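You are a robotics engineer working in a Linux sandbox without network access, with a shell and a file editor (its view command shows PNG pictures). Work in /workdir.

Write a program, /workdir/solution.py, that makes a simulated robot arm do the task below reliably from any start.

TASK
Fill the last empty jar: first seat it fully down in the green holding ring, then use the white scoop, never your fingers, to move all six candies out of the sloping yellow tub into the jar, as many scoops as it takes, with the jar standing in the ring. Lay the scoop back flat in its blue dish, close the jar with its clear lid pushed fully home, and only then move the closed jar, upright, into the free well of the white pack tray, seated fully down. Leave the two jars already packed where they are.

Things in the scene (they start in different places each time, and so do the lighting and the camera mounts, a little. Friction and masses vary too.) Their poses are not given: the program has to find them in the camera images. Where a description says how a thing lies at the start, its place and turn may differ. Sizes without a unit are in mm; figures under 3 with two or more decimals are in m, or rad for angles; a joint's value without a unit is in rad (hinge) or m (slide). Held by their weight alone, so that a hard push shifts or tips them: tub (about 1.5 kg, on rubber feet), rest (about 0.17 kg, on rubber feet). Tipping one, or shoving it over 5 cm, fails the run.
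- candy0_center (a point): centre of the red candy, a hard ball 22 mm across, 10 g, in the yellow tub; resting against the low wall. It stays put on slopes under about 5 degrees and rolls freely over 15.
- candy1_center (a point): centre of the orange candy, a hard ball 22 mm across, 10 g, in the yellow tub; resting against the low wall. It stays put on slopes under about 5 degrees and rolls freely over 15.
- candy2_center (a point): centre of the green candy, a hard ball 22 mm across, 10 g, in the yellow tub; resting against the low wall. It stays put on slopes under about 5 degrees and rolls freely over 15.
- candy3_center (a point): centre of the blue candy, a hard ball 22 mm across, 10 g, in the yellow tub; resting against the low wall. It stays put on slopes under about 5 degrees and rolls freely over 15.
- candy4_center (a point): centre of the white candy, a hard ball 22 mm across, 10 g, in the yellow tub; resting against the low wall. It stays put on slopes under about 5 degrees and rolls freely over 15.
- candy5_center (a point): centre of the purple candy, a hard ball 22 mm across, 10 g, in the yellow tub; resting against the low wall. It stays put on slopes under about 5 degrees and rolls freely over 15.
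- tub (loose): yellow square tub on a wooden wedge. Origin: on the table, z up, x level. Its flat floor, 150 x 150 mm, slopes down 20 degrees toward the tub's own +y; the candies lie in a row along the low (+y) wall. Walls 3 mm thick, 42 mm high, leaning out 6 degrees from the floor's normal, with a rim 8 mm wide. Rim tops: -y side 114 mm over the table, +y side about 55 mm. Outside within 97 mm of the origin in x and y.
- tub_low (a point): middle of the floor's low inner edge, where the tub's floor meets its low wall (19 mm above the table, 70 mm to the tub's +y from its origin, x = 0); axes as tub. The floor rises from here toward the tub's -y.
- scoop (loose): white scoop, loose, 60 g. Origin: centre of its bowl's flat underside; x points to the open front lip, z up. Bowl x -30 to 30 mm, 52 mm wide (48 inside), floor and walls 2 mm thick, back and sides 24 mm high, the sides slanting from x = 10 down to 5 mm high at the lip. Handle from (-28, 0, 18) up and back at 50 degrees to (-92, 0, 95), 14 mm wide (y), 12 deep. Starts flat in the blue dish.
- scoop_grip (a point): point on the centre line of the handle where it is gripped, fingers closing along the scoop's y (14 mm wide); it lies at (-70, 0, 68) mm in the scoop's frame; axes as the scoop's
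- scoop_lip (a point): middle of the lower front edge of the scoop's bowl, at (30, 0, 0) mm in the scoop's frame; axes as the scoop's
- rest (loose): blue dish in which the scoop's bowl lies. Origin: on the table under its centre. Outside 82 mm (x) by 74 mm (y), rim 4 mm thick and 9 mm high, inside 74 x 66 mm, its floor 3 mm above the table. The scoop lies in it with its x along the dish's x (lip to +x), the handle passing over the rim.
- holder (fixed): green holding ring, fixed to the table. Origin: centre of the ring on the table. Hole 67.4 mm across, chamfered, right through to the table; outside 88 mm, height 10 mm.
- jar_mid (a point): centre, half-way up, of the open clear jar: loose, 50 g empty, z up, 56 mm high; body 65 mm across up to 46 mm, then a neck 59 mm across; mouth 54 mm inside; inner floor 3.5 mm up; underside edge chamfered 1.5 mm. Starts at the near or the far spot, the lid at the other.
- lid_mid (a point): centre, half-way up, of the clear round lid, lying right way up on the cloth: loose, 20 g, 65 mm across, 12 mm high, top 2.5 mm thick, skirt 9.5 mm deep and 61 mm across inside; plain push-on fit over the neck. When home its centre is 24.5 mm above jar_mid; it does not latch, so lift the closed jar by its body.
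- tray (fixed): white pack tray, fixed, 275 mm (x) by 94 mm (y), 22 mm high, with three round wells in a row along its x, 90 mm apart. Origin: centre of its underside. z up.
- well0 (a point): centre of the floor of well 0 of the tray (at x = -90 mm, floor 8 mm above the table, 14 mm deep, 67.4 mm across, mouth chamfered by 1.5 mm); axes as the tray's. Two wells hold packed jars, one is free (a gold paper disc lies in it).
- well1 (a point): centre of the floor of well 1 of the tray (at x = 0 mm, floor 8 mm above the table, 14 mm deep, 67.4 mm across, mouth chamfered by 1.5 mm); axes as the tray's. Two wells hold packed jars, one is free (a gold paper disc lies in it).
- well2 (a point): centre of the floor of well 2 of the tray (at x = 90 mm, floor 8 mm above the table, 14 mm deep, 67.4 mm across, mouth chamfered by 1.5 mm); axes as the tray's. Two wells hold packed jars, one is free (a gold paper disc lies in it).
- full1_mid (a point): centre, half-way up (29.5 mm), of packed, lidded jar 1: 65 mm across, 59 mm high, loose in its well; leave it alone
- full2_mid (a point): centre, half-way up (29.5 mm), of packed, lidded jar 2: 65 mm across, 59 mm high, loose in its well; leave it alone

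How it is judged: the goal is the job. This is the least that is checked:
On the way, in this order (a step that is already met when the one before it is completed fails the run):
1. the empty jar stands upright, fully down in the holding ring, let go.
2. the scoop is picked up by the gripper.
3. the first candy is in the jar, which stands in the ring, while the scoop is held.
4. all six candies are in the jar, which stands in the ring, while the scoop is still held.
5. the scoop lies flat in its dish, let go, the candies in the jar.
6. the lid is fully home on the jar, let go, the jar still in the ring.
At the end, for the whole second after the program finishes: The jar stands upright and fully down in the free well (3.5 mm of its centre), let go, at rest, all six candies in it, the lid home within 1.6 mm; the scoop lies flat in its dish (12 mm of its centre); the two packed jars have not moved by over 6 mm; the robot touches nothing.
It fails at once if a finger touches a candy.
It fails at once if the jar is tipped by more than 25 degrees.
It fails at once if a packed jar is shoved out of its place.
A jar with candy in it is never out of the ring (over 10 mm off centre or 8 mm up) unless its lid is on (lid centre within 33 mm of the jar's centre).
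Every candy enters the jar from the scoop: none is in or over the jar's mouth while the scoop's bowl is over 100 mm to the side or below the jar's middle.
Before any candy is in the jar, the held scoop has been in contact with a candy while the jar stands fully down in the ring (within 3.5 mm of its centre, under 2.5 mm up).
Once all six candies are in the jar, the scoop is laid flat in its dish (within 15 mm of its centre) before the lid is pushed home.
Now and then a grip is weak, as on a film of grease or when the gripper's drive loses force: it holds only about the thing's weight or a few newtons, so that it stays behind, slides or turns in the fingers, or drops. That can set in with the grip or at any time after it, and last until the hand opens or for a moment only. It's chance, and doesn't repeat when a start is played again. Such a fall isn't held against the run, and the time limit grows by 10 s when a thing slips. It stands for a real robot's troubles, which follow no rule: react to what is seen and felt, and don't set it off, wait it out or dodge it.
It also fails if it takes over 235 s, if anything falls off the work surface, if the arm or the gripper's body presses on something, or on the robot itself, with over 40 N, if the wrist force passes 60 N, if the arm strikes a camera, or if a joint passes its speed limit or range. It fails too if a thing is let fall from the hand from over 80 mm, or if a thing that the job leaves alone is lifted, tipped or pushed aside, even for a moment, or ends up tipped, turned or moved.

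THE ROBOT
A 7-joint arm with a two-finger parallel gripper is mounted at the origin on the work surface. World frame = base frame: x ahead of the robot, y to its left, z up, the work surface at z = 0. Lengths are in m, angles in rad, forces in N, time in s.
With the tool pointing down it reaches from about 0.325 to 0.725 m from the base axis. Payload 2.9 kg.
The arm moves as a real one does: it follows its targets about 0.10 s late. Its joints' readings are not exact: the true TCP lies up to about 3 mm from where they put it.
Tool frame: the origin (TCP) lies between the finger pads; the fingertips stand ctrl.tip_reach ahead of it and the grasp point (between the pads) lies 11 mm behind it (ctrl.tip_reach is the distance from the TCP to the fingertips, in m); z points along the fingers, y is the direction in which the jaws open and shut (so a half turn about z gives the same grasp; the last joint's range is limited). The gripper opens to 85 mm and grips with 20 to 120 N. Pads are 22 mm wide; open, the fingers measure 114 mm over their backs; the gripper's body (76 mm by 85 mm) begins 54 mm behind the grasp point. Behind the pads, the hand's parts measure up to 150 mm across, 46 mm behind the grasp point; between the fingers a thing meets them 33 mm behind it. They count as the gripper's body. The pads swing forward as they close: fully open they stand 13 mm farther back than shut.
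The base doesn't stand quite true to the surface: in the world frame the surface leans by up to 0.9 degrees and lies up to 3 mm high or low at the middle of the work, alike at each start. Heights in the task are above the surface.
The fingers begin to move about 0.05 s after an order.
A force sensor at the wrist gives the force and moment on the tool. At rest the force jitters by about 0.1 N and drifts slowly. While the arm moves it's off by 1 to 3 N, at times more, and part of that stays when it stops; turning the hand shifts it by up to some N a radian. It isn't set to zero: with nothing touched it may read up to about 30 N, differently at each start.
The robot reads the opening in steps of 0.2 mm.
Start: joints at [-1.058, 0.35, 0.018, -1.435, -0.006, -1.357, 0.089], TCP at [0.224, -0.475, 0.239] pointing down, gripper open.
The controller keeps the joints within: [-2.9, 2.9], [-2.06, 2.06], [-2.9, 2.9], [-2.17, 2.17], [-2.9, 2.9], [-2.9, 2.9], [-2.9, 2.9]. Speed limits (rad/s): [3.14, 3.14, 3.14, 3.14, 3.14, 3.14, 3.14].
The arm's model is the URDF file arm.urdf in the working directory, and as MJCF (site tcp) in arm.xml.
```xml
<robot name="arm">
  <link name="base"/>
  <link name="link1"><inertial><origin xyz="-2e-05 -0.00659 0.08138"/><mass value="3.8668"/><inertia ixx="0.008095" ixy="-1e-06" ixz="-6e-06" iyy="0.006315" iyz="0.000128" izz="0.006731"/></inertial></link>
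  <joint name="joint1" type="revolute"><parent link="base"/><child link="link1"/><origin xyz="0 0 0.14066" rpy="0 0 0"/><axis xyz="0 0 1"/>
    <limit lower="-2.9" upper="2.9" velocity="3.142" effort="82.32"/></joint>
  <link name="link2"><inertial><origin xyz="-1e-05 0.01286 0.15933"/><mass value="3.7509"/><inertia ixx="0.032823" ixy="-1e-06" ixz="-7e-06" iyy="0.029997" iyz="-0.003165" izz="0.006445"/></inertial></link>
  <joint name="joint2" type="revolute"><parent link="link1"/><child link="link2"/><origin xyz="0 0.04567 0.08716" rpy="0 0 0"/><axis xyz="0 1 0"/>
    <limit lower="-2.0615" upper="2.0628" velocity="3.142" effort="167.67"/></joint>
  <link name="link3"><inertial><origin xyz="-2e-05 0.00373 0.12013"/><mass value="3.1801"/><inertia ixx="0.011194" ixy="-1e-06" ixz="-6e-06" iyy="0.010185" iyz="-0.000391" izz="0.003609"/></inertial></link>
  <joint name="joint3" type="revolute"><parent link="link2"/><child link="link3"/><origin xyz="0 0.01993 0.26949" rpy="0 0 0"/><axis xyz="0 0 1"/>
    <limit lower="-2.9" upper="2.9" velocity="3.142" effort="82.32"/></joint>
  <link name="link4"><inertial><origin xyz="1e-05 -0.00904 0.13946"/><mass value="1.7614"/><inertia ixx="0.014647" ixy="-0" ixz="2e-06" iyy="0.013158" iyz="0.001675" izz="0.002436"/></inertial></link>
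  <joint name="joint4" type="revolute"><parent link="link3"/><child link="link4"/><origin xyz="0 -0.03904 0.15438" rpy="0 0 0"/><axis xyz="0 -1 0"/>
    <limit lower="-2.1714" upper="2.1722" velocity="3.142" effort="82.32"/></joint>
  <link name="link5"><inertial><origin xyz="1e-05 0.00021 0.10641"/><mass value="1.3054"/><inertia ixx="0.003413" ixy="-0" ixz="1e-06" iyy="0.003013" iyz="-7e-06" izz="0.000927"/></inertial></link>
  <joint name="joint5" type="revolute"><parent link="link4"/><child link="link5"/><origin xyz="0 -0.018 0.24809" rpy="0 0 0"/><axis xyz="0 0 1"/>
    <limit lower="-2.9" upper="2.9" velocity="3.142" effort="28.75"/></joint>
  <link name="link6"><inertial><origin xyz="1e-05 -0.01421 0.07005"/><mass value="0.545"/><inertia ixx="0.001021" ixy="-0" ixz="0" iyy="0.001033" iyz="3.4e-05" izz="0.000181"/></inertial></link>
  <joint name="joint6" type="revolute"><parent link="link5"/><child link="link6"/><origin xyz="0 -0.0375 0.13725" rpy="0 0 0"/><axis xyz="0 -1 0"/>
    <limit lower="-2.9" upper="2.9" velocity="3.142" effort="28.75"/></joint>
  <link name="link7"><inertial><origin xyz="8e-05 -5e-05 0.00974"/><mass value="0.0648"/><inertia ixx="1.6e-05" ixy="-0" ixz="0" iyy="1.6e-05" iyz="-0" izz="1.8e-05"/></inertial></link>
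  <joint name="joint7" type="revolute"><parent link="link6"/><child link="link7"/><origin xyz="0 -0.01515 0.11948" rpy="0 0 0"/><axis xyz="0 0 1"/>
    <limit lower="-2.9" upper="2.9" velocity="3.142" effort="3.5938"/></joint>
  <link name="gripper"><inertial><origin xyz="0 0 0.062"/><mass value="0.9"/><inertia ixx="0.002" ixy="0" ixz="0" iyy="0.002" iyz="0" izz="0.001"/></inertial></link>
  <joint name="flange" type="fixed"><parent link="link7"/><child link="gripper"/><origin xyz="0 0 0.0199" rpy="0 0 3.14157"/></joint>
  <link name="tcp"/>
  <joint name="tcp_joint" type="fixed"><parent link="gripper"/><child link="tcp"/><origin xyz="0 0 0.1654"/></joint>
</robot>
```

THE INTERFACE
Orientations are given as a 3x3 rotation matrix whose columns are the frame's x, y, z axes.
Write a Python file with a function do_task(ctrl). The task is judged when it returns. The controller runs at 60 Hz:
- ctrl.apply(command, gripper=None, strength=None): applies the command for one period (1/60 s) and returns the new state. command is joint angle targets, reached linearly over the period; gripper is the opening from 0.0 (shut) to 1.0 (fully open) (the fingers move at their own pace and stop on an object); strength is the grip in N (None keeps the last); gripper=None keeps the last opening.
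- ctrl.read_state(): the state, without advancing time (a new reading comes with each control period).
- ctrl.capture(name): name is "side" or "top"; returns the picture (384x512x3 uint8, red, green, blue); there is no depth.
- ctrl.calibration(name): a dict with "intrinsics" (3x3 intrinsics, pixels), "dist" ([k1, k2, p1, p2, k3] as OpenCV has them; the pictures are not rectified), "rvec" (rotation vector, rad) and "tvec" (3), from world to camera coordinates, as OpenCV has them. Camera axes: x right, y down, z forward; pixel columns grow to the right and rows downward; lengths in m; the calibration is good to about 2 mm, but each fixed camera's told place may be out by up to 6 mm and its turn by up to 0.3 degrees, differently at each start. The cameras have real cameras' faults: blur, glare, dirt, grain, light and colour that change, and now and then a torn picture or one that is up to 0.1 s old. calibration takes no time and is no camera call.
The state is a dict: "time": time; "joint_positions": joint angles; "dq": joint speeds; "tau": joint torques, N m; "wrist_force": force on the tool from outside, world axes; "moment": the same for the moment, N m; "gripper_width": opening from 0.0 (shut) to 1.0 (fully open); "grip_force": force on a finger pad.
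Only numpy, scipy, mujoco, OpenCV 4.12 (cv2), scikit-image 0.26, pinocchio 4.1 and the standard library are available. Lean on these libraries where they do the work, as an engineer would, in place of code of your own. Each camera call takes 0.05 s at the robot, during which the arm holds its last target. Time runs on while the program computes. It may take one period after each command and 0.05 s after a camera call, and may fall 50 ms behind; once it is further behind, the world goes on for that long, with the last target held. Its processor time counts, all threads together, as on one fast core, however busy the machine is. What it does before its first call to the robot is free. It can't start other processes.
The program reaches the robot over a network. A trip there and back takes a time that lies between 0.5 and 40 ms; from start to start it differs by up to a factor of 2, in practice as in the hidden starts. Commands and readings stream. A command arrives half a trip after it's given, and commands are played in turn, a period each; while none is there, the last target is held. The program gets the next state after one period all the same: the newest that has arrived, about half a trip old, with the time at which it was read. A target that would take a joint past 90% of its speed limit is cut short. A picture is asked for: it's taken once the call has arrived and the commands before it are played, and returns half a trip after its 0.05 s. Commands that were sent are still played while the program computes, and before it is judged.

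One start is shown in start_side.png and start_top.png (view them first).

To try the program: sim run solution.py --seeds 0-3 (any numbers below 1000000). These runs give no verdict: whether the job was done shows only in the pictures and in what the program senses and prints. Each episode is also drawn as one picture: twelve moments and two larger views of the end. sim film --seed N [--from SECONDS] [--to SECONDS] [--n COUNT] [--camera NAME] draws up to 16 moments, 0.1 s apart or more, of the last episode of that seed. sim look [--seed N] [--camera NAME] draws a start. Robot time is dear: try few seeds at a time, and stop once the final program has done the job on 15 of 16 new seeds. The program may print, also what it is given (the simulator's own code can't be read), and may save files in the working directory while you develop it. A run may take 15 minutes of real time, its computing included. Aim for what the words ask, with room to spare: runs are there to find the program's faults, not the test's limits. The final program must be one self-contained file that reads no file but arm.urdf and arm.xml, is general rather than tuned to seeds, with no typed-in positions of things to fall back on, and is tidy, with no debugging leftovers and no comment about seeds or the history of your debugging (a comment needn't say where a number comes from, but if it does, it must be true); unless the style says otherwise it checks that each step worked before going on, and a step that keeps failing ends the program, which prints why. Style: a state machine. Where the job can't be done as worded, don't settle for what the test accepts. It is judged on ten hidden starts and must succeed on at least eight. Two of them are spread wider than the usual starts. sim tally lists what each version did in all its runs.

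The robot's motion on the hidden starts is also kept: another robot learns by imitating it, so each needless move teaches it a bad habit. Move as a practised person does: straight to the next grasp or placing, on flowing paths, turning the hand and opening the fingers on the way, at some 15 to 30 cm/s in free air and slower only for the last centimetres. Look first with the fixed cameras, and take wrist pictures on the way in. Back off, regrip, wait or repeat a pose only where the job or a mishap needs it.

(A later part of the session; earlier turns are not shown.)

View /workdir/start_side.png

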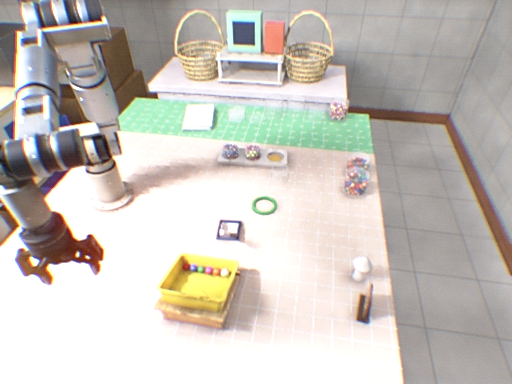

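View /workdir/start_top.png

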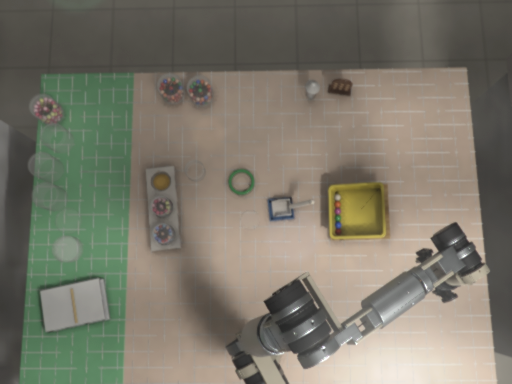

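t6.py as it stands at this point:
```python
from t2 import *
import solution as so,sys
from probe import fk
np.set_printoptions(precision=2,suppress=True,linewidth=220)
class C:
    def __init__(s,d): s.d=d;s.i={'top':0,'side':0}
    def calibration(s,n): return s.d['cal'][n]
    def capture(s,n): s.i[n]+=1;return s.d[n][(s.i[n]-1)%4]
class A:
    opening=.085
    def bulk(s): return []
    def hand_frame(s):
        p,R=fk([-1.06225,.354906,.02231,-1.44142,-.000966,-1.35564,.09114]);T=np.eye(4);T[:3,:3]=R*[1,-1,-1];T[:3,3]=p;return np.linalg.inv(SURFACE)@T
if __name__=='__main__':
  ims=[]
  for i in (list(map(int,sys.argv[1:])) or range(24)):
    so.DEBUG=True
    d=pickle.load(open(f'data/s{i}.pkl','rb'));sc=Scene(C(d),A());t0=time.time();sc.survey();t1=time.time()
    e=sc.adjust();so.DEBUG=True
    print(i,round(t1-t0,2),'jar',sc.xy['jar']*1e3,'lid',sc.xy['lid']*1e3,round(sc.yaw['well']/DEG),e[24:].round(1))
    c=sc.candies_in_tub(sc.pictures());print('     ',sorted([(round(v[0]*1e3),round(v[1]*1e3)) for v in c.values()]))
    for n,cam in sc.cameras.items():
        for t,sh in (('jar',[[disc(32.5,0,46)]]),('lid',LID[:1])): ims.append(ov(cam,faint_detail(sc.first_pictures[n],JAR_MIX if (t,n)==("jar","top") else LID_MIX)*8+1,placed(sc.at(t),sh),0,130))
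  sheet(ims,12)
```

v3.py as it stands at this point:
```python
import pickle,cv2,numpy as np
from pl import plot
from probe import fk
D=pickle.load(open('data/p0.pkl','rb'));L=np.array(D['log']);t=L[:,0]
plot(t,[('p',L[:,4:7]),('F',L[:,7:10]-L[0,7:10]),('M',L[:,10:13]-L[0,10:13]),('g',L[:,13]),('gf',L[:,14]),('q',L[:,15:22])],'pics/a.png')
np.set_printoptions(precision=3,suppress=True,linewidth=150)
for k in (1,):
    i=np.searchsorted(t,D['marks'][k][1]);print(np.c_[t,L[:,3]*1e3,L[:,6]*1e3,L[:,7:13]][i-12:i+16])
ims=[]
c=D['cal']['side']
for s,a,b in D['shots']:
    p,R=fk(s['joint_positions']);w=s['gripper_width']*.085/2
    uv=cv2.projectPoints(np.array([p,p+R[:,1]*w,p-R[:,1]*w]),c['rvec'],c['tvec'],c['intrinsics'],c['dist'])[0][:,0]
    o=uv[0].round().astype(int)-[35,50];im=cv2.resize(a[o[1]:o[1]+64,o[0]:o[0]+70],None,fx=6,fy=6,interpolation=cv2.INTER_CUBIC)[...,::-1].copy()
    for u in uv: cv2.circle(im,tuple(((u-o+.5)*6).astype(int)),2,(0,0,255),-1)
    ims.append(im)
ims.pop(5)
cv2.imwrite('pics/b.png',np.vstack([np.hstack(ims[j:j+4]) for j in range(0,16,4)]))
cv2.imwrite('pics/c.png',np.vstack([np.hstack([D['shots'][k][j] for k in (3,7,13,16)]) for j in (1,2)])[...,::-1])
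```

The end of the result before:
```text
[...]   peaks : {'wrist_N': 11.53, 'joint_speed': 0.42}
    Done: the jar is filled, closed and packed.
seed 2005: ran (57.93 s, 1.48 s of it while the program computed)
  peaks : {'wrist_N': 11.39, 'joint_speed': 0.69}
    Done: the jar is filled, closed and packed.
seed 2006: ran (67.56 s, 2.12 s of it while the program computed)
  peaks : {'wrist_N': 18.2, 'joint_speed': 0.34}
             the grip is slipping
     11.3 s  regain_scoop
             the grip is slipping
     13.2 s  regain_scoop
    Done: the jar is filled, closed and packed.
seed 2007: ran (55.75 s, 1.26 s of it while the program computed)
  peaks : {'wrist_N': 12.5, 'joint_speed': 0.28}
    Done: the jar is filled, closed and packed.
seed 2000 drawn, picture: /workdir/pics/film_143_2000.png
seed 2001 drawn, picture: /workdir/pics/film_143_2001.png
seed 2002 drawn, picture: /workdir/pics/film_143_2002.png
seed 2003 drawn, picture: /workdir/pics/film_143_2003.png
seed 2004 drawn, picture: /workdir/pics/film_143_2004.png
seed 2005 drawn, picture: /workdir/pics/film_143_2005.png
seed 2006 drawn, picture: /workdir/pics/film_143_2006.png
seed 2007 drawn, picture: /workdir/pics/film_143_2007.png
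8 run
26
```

```bash
cd /workdir && sim run solution.py --seeds 2008-2015 > final2.txt; grep -v ' s  \(survey\|take_\|seat_\|dig\|pour\|check\|lay_\|close_\|pack_\)\|printed' final2.txt | sed 's/(forces smoothed.*limit)//'; grep -c ' dig' final2.txt; sed -n '/seed 2006: ran/,/Done/p' final1.txt; sim film --seed 2000 --from 58.5 --n 1 --camera side; python3 -c "
import cv2,glob;print([(f,cv2.imread(f).shape) for f in glob.glob('pics/*_2000.png')])"
```

View /workdir/pics/film_143_2006.png

```text
seed 2008: ran (56.3 s, 1.23 s of it while the program computed)
  peaks : {'wrist_N': 12.65, 'joint_speed': 0.32}
    Done: the jar is filled, closed and packed.
seed 2009: ran (57.67 s, 0.99 s of it while the program computed)
  peaks : {'wrist_N': 12.17, 'joint_speed': 0.48}
    Done: the jar is filled, closed and packed.
seed 2010: ran (57.86 s, 0.88 s of it while the program computed)
  peaks : {'wrist_N': 9.96, 'joint_speed': 0.29}
    Done: the jar is filled, closed and packed.
seed 2011: ran (55.59 s, 1.0 s of it while the program computed)
  peaks : {'wrist_N': 13.55, 'joint_speed': 0.3}
    Done: the jar is filled, closed and packed.
seed 2012: ran (72.48 s, 2.02 s of it while the program computed)
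  peaks : {'wrist_N': 15.53, 'joint_speed': 0.58}
             the grip is slipping
     12.9 s  regain_scoop
             the grip is slipping
     56.1 s  regain_lid
             the grip is slipping
     57.4 s  regain_lid
    Done: the jar is filled, closed and packed.
seed 2013: ran (58.08 s, 0.98 s of it while the program computed)
  peaks : {'wrist_N': 16.39, 'joint_speed': 0.37}
             the grip is slipping
      5.5 s  regain_jar
             the grip is slipping
     44.8 s  regain_lid
    Done: the jar is filled, closed and packed.
seed 2014: ran (57.67 s, 1.05 s of it while the program computed)
  peaks : {'wrist_N': 17.46, 'joint_speed': 0.55}
    Done: the jar is filled, closed and packed.
seed 2015: ran (54.32 s, 1.01 s of it while the program computed)
  peaks : {'wrist_N': 10.69, 'joint_speed': 0.3}
    Done: the jar is filled, closed and packed.
seed 2008 drawn, picture: /workdir/pics/film_151_2008.png
seed 2009 drawn, picture: /workdir/pics/film_151_2009.png
seed 2010 drawn, picture: /workdir/pics/film_151_2010.png
seed 2011 drawn, picture: /workdir/pics/film_151_2011.png
seed 2012 drawn, picture: /workdir/pics/film_151_2012.png
seed 2013 drawn, picture: /workdir/pics/film_151_2013.png
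seed 2014 drawn, picture: /workdir/pics/film_151_2014.png
seed 2015 drawn, picture: /workdir/pics/film_151_2015.png
8 run
25
seed 2006: ran (67.56 s, 2.12 s of it while the program computed)
  peaks (forces smoothed over 0.04 s; joint_speed as a share of its limit): {'wrist_N': 18.2, 'joint_speed': 0.34}
  printed:
      0.0 s  survey
      0.5 s  take_jar
      5.4 s  seat_jar
      8.5 s  take_scoop
     11.1 s  dig
             the grip is slipping
     11.3 s  regain_scoop
     11.8 s  take_scoop
     12.4 s  dig
             the grip is slipping
     13.2 s  regain_scoop
     19.9 s  take_scoop
     23.6 s  dig
     28.3 s  pour
     32.7 s  check_candies
     32.8 s  dig
     36.6 s  pour
     41.0 s  check_candies
     41.2 s  dig
     45.0 s  pour
     49.5 s  check_candies
     49.6 s  lay_scoop
     52.6 s  take_lid
     55.7 s  close_jar
     58.9 s  take_full_jar
     60.1 s  pack_jar
    Done: the jar is filled, closed and packed.
picture: /workdir/pics/part_6_2000.png
[('pics/part_6_2000.png', (450, 1200, 3)), ('pics/film_143_2000.png', (1125, 1200, 3))]
```

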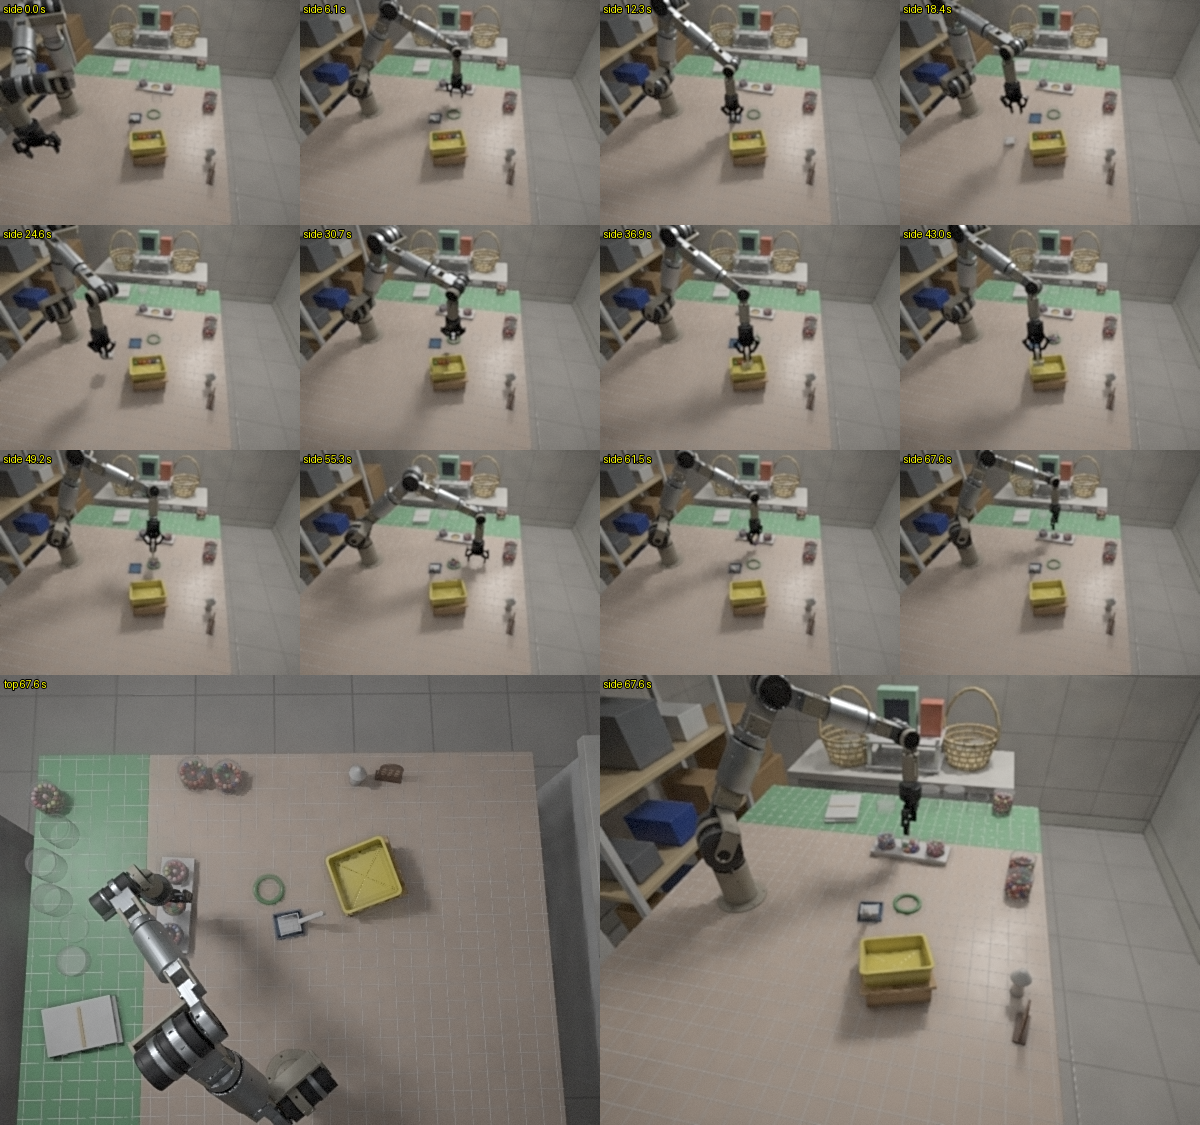

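```bash
cd /workdir && cat final1.txt final2.txt > final.txt; sed -n '/seed 2003: ran/,/Done/p' final.txt | tail -9; sed -n '/seed 2012: ran/,/Done/p' final.txt | grep -v 'check\|pour'; cat > fin.py <<'E'
import re,subprocess,glob,cv2,numpy as np
T=open('final.txt').read();A=[];B=[]
def sheet(ims,n,f):
    cv2.imwrite(f,np.vstack([np.hstack(ims[i:i+n]) for i in range(0,len(ims),n)]))
def norm(im): return (im*(150/np.median(im,axis=(0,1)))).clip(0,255).astype(np.uint8).copy()
for s in range(2000,2016):
    blk=T[T.index(f'seed {s}: ran'):];blk=blk[:blk.index('Done')]
    t=float(re.findall(r'([\d.]+) s  close_jar',blk)[0]);print(s,blk.count(' dig'),blk.count(' pour'),blk.count('slipping'),end=' | ')
    im=cv2.imread(glob.glob(f'pics/film_*_{s}.png')[0]);a=np.hstack([norm(im[785:1005,110:480]),norm(im[790:1010,780:1020])]);cv2.putText(a,str(s),(5,18),0,.6,(0,0,0),2);A.append(a)
    end=norm(im[675:,:600]).astype(np.float32);g=np.clip(end[...,1]-np.maximum(end[...,0],end[...,2]),0,30);r=np.hypot(*np.mgrid[-22:23,-22:23])
    k=((r>12)&(r<17))*1.-((r<9)|(r>19))*.6;sc=cv2.filter2D(g,-1,k);sc[:,:190]=0;v,u=np.unravel_index(sc.argmax(),sc.shape)
    p=subprocess.run(f'sim film --seed {s} --from {t} --to {t+.1} --n 1 --camera top',shell=True,capture_output=True,text=True).stdout.split()[-1]
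    b=cv2.resize(norm(cv2.imread(p)[v-40:v+40,u-40:u+40])[18:60,19:61],(336,336),interpolation=cv2.INTER_CUBIC);cv2.putText(b,str(s),(5,18),0,.6,(0,0,0),2);B.append(b)
sheet(A+[A[0]*0]*2,3,'pics/b.png');sheet(B,4,'pics/c.png')
E
python3 fin.py; echo; sim tally | tail -40
```

```text
     44.3 s  take_lid
     47.4 s  close_jar
     51.1 s  take_full_jar
     52.3 s  pack_jar
             the grip is slipping
     52.6 s  regain_full_jar
     53.2 s  take_full_jar
     53.8 s  pack_jar
    Done: the jar is filled, closed and packed.
seed 2012: ran (72.48 s, 2.02 s of it while the program computed)
  peaks (forces smoothed over 0.04 s; joint_speed as a share of its limit): {'wrist_N': 15.53, 'joint_speed': 0.58}
  printed:
      0.0 s  survey
      0.6 s  take_jar
      5.3 s  seat_jar
      8.5 s  take_scoop
     11.2 s  dig
             the grip is slipping
     12.9 s  regain_scoop
     20.1 s  take_scoop
     23.6 s  dig
     32.4 s  dig
     41.0 s  dig
     49.2 s  lay_scoop
     52.7 s  take_lid
     55.9 s  close_jar
             the grip is slipping
     56.1 s  regain_lid
     56.6 s  take_lid
     57.2 s  close_jar
             the grip is slipping
     57.4 s  regain_lid
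     57.9 s  take_lid
     58.5 s  close_jar
     62.7 s  take_full_jar
     63.9 s  pack_jar
    Done: the jar is filled, closed and packed.
2000 3 3 0 | 2001 3 3 2 | 2002 3 3 0 | 2003 3 3 1 | 2004 3 3 0 | 2005 3 3 0 | 2006 5 3 2 | 2007 3 3 0 | 2008 3 3 0 | 2009 3 3 0 | 2010 3 3 0 | 2011 3 3 0 | 2012 4 3 3 | 2013 3 3 2 | 2014 3 3 0 | 2015 3 3 0 | 
versions 1-5: 82 runs
version 6, dev.py: 8 runs, on seeds 9-16; peak wrist force 0 N, highest fall 0 mm, largest shift of a thing to be left alone 0 mm
version 7, dev.py: 8 runs, on seeds 9-16; peak wrist force 19 N, highest fall 60 mm, largest shift of a thing to be left alone 0 mm
version 8, dev.py: 4 runs, on seeds 10-12,14; peak wrist force 15 N, highest fall 39 mm, largest shift of a thing to be left alone 0 mm
version 9, dev.py: 4 runs, on seeds 40,47,49,71; peak wrist force 15 N, highest fall 27 mm, largest shift of a thing to be left alone 5 mm
version 10, dev.py: 4 runs, on seeds 31,39-40,65; peak wrist force 48 N, highest fall 31 mm, largest shift of a thing to be left alone 0 mm
version 11, probe9.py: 1 runs, on seeds 3; peak wrist force 8 N, highest fall 0 mm, largest shift of a thing to be left alone 0 mm
version 12, dev.py: 8 runs, on seeds 100-107; peak wrist force 14 N, highest fall 38 mm, largest shift of a thing to be left alone 0 mm
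version 13, dev.py: 4 runs, on seeds 49,100-101,104; peak wrist force 16 N, highest fall 36 mm, largest shift of a thing to be left alone 6 mm
version 14, dev.py: 4 runs, on seeds 108-111; peak wrist force 13 N, highest fall 29 mm, largest shift of a thing to be left alone 2 mm
version 15, dev.py: 4 runs, on seeds 24,28-29,33; peak wrist force 28 N, highest fall 44 mm, largest shift of a thing to be left alone 4 mm
version 16, dev.py: 4 runs, on seeds 32,35,47,60; peak wrist force 18 N, highest fall 38 mm, largest shift of a thing to be left alone 3 mm
version 17, solution.py as it stands: 16 runs, on seeds 2000-2015; peak wrist force 18 N, highest fall 42 mm, largest shift of a thing to be left alone 0 mm
```

View /workdir/pics/b.png

View /workdir/pics/c.png

```bash
cd /workdir && export OMP_NUM_THREADS=1 OPENBLAS_NUM_THREADS=1; cat > t21.py <<'E'
from t6 import *
ims=[]
for i in (49,32,47,35,60,28,33,24,29,109,108,110,111,100,104):
    d=pickle.load(open(f'data/r{i}.pkl','rb'));xy=d['scene']['xy'];yaw=d['scene']['yaw'];c=Camera(d['cal']['top'],0);c.tweak=d['scene']['tweak']['top']
    S=[s for s in d['shots'] if s[0]=='top'];a=c.develop([s[2] for s in S[:4]]);b=c.develop([s[2] for s in (S[-3:] if i!=32 else S[-4:-1])])
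    t=[trace_tub(c,p,xy['tub'],yaw['tub']) for p in (a,b)];s=[align(c,p,placed(frame(*xy['dish'],0,yaw['dish']),SCOOP_IN_DISH))[0] for p in (a,b)]
    print(i,'tub',(t[1][0]-t[0][0])*1e3,round((t[1][1]-t[0][1])/DEG,1),'dish px',s[1]-s[0])
    if len(ims)<4: ims.append(cv2.resize((128+150*np.log((b+.1)/(a+.1)))[40:320,60:460,::-1].clip(0,255).astype(np.uint8),None,fx=2.2,fy=2.2))
sheet(ims,2,'pics/a.png')
E
python3 t21.py
```

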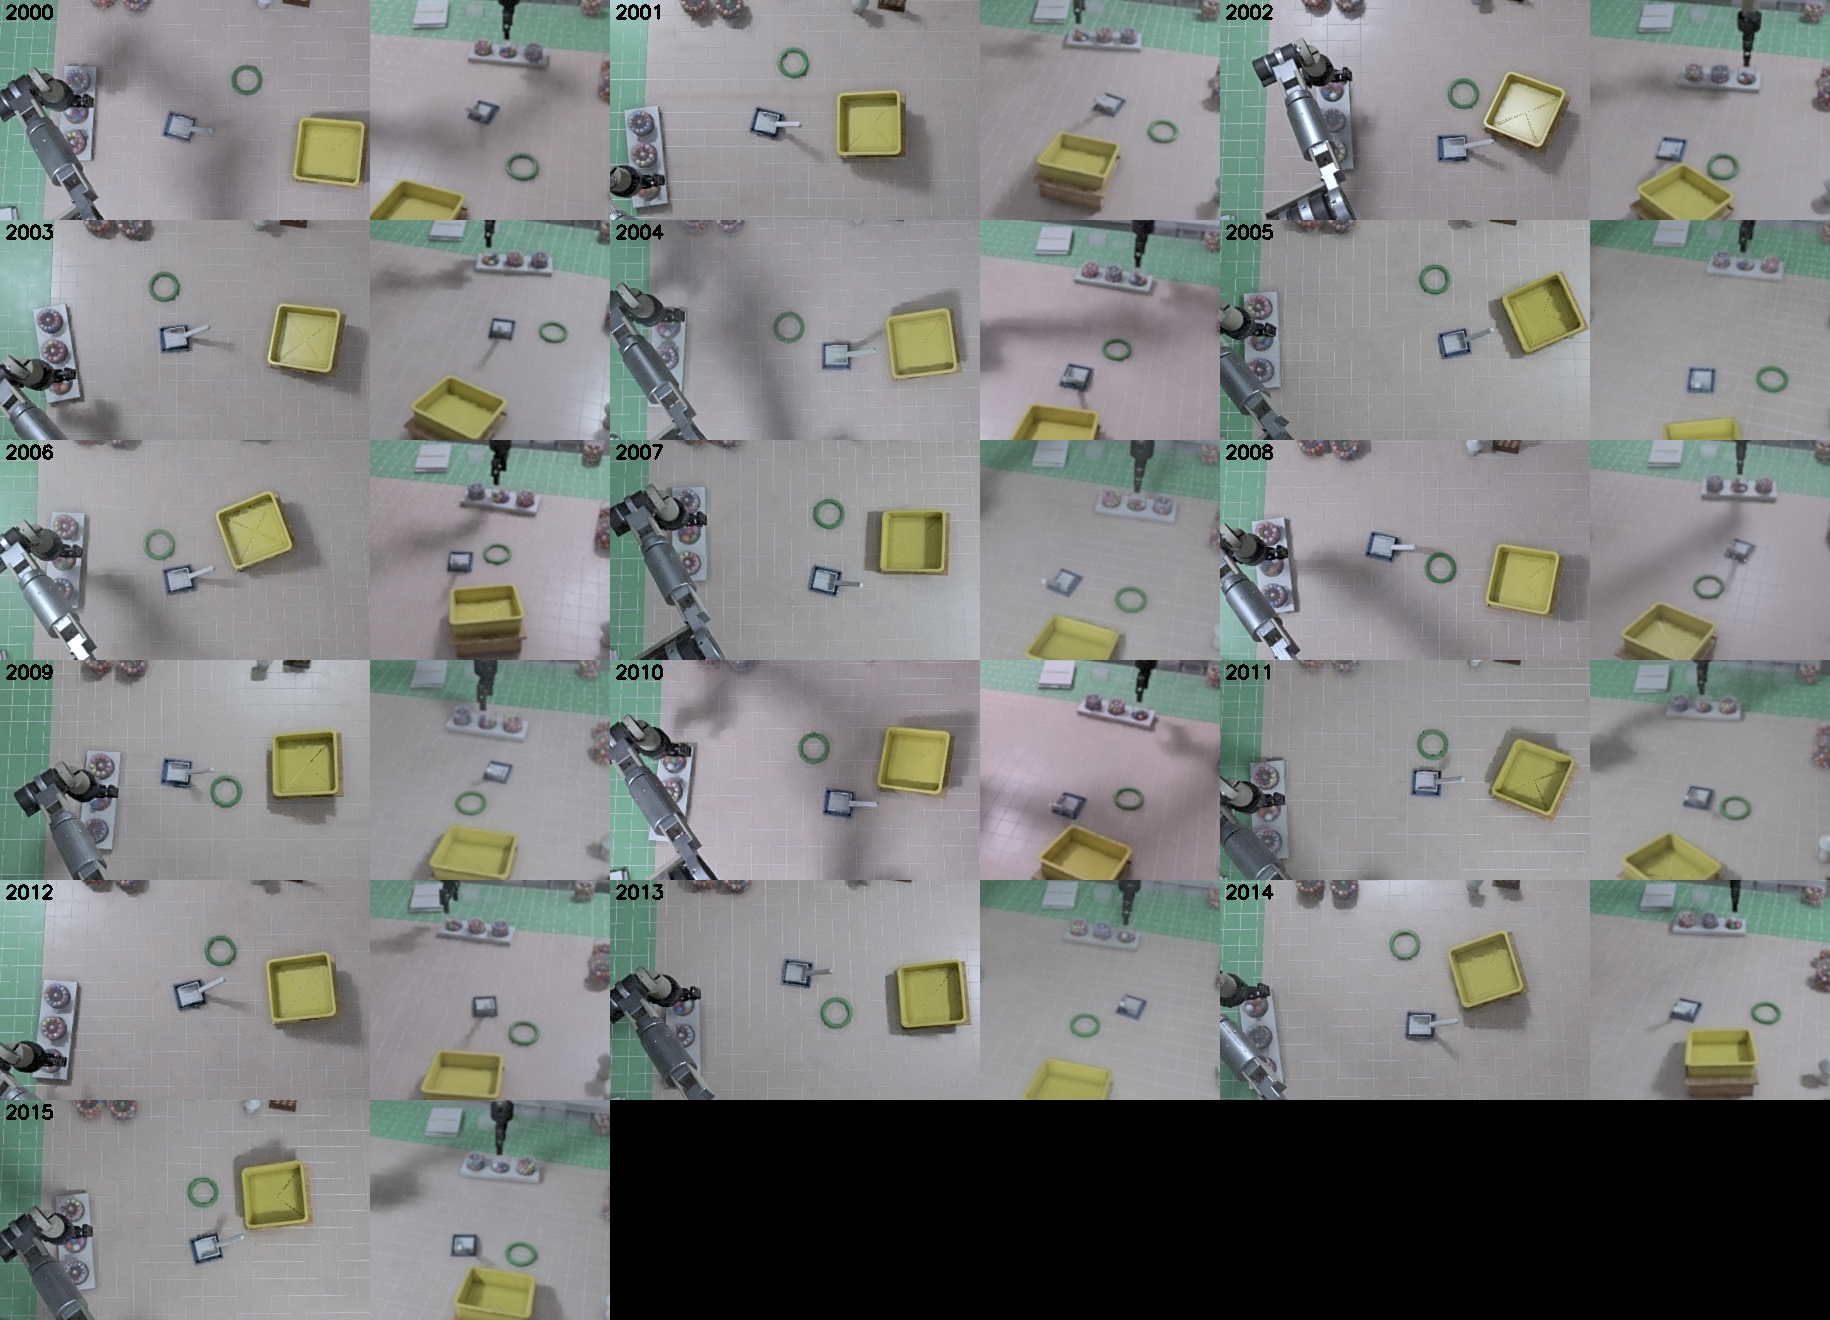

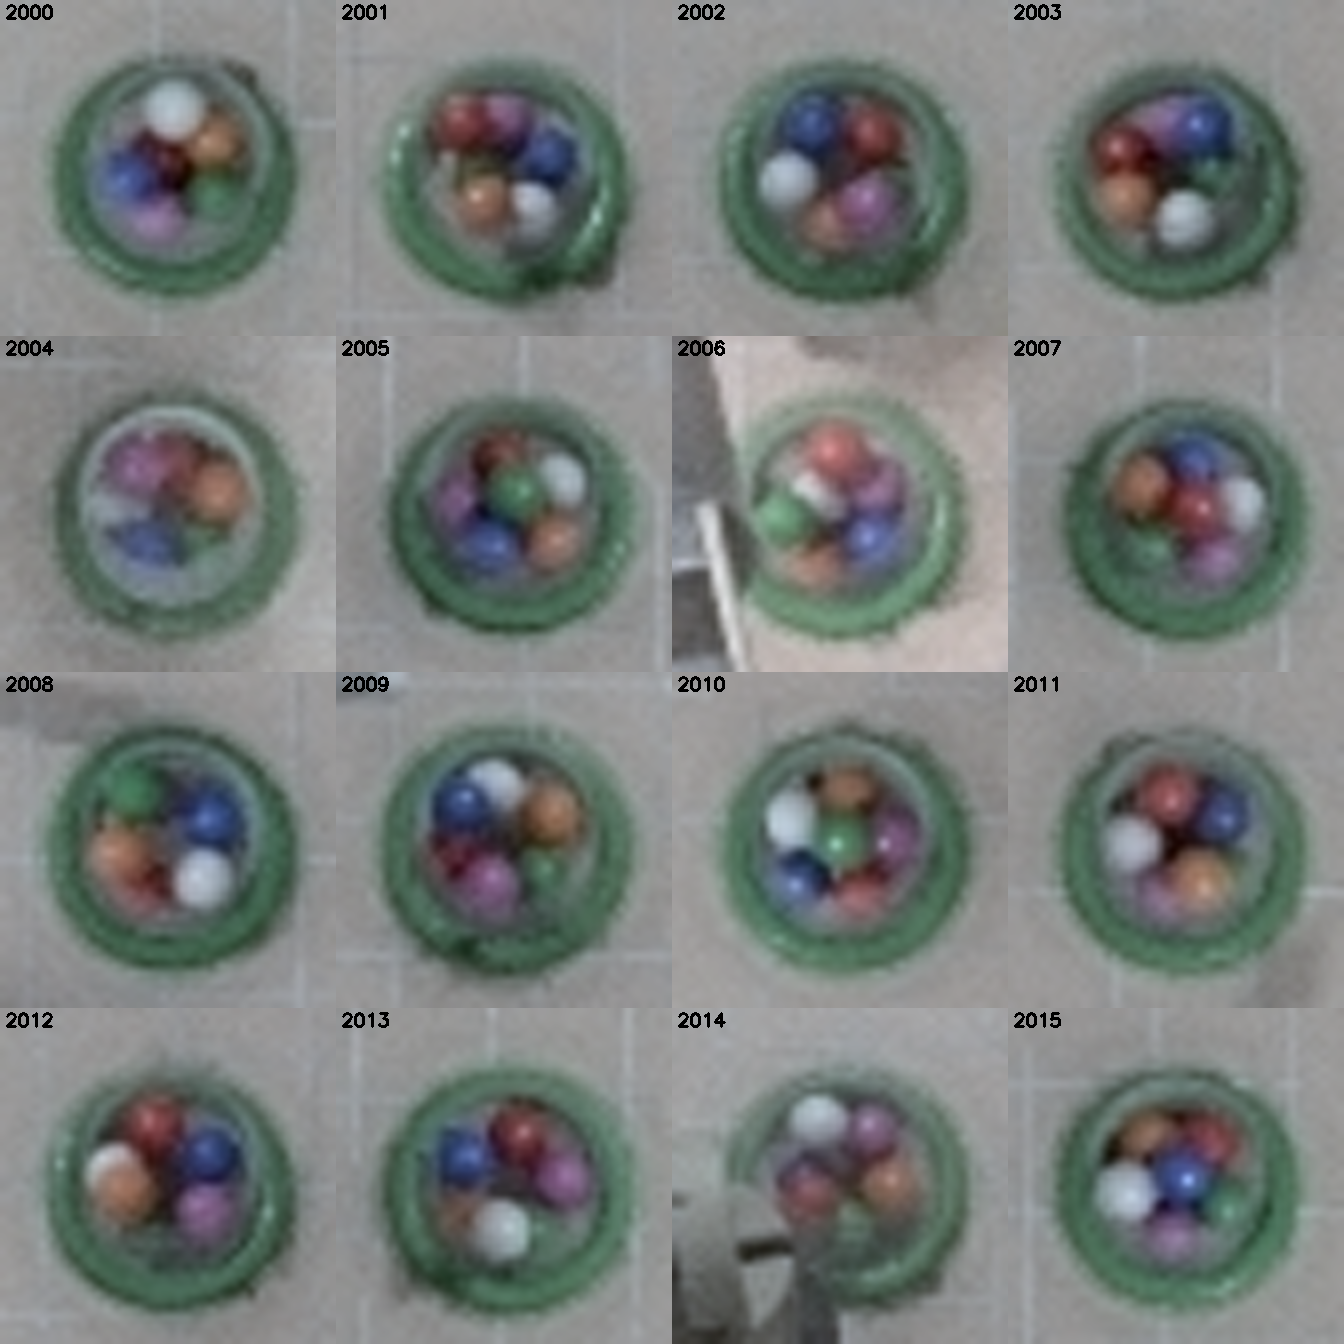

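```text
49 tub [-3.5   4.29] 1.1 dish px [-0.11 -0.26]
32 tub [-0.2   0.77] 0.3 dish px [0.23 0.1 ]
47 tub [ 0.08 -0.47] 0.3 dish px [ 0.35 -0.07]
35 tub [ 0.47 -0.43] -0.1 dish px [-0.43 -0.48]
60 tub [-1.76  2.65] 0.7 dish px [-0.43  0.23]
28 tub [ 0.13 -0.09] 0.2 dish px [0.21 0.64]
33 tub [-2.54  3.52] 1.0 dish px [ 0.26 -0.21]
24 tub [-1.52  2.78] 0.8 dish px [0.04 0.13]
29 tub [-1.41  0.6 ] 0.1 dish px [-0.12  0.12]
109 tub [0.37 0.3 ] 0.0 dish px [-0.09  0.08]
108 tub [-0.76  1.2 ] 0.3 dish px [-0.03 -0.15]
110 tub [ 0.07 -0.07] 0.0 dish px [-0.27  0.12]
111 tub [0.05 0.33] -0.1 dish px [-0.22 -0.06]
100 tub [ 0.13 -0.03] -0.1 dish px [-0.1  -0.37]
104 tub [-0.12  0.1 ] 0.1 dish px [0.01 0.34]
```

```bash
cd /workdir && cat > fin2.py <<'E'
import re,subprocess,glob,cv2,numpy as np
T=open('final.txt').read();R=[]
def norm(im): return (im*(160/np.median(im[150:350,200:450],axis=(0,1)))).clip(0,255).astype(np.uint8)
# ring and packed jar in the side view, packed jar in the top view
P={2002:((322,282),(345,193),(222,200)),2008:((298,262),(329,163),(158,243)),2011:((325,263),(351,161),(158,262)),2012:((334,268),(258,161),(163,303)),2013:((284,260),(328,171),(180,238)),2014:((356,248),(325,160),(150,235))}
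def crop(im,p,h): return cv2.resize(cv2.getRectSubPix(im,(2*h,2*h),p),(300,300),interpolation=cv2.INTER_CUBIC)
for s,(ring,well,top) in P.items():
    blk=T[T.index(f'seed {s}: ran'):];blk=blk[:blk.index('Done')];t=float(re.findall(r'([\d.]+) s  lay_scoop',blk)[0])
    p=subprocess.run(f'sim film --seed {s} --from {t} --to {t+.1} --n 1 --camera side',shell=True,capture_output=True,text=True).stdout.split()[-1]
    im=cv2.imread(glob.glob(f'pics/film_*_{s}.png')[0]);a,b=norm(im[675:,:600]),norm(im[675:,600:])
    r=np.hstack([crop(norm(cv2.imread(p)[:,:600]),ring,20),crop(b,well,16),crop(a,top,24),cv2.resize(a[60:],(462,300))]);cv2.putText(r,str(s),(5,18),0,.6,(0,0,0),2);R.append(r)
cv2.imwrite('pics/b.png',np.vstack(R))
E
python3 fin2.py; md5sum solution.py; grep -n 'open(\|from_xml' solution.py
```

```text
961aba4f351529d2e494a8af0d975743  solution.py
943:        self.model = mujoco.MjModel.from_xml_path("arm.xml")
```

View /workdir/pics/b.png

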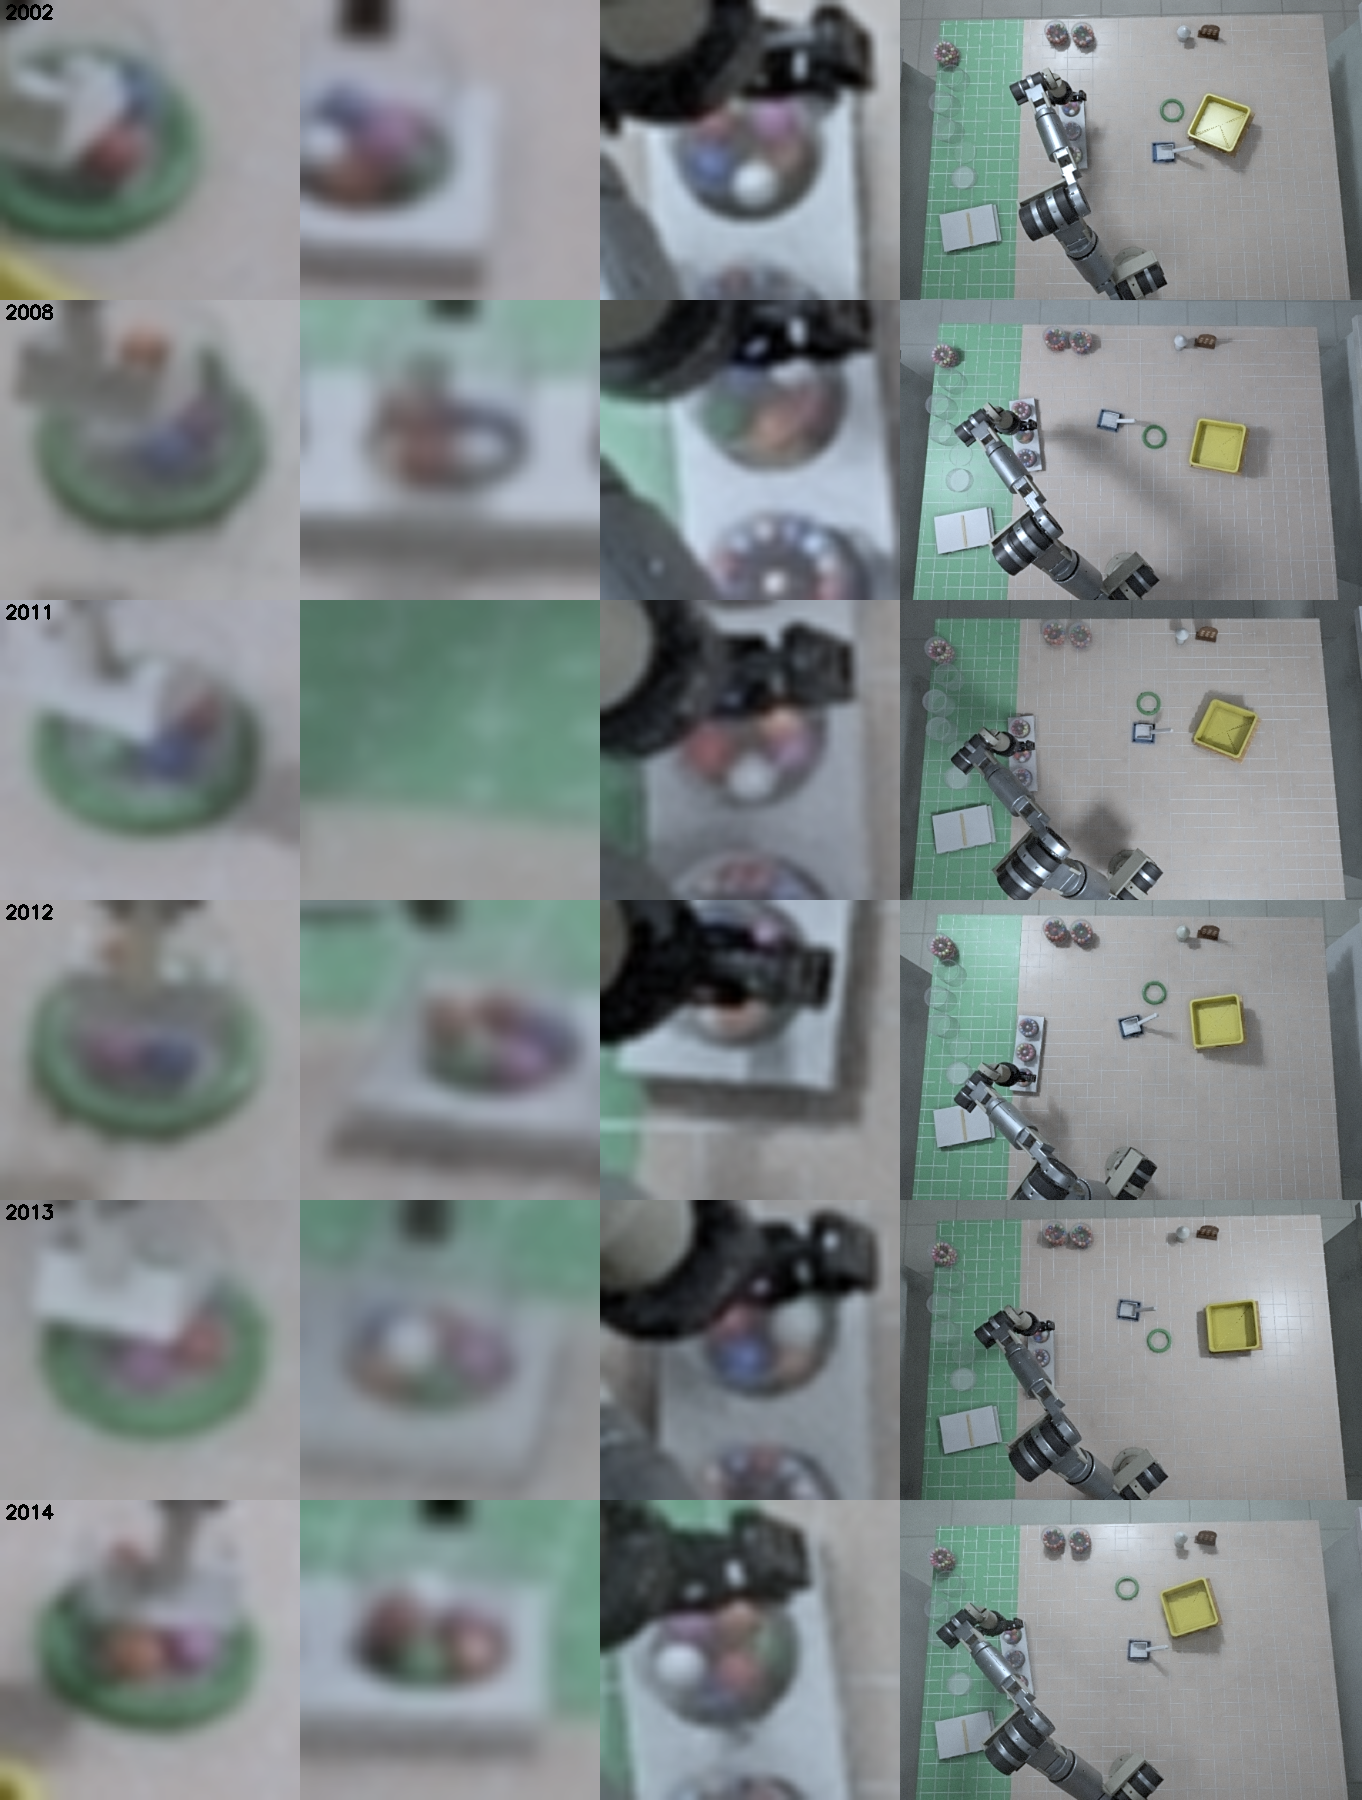

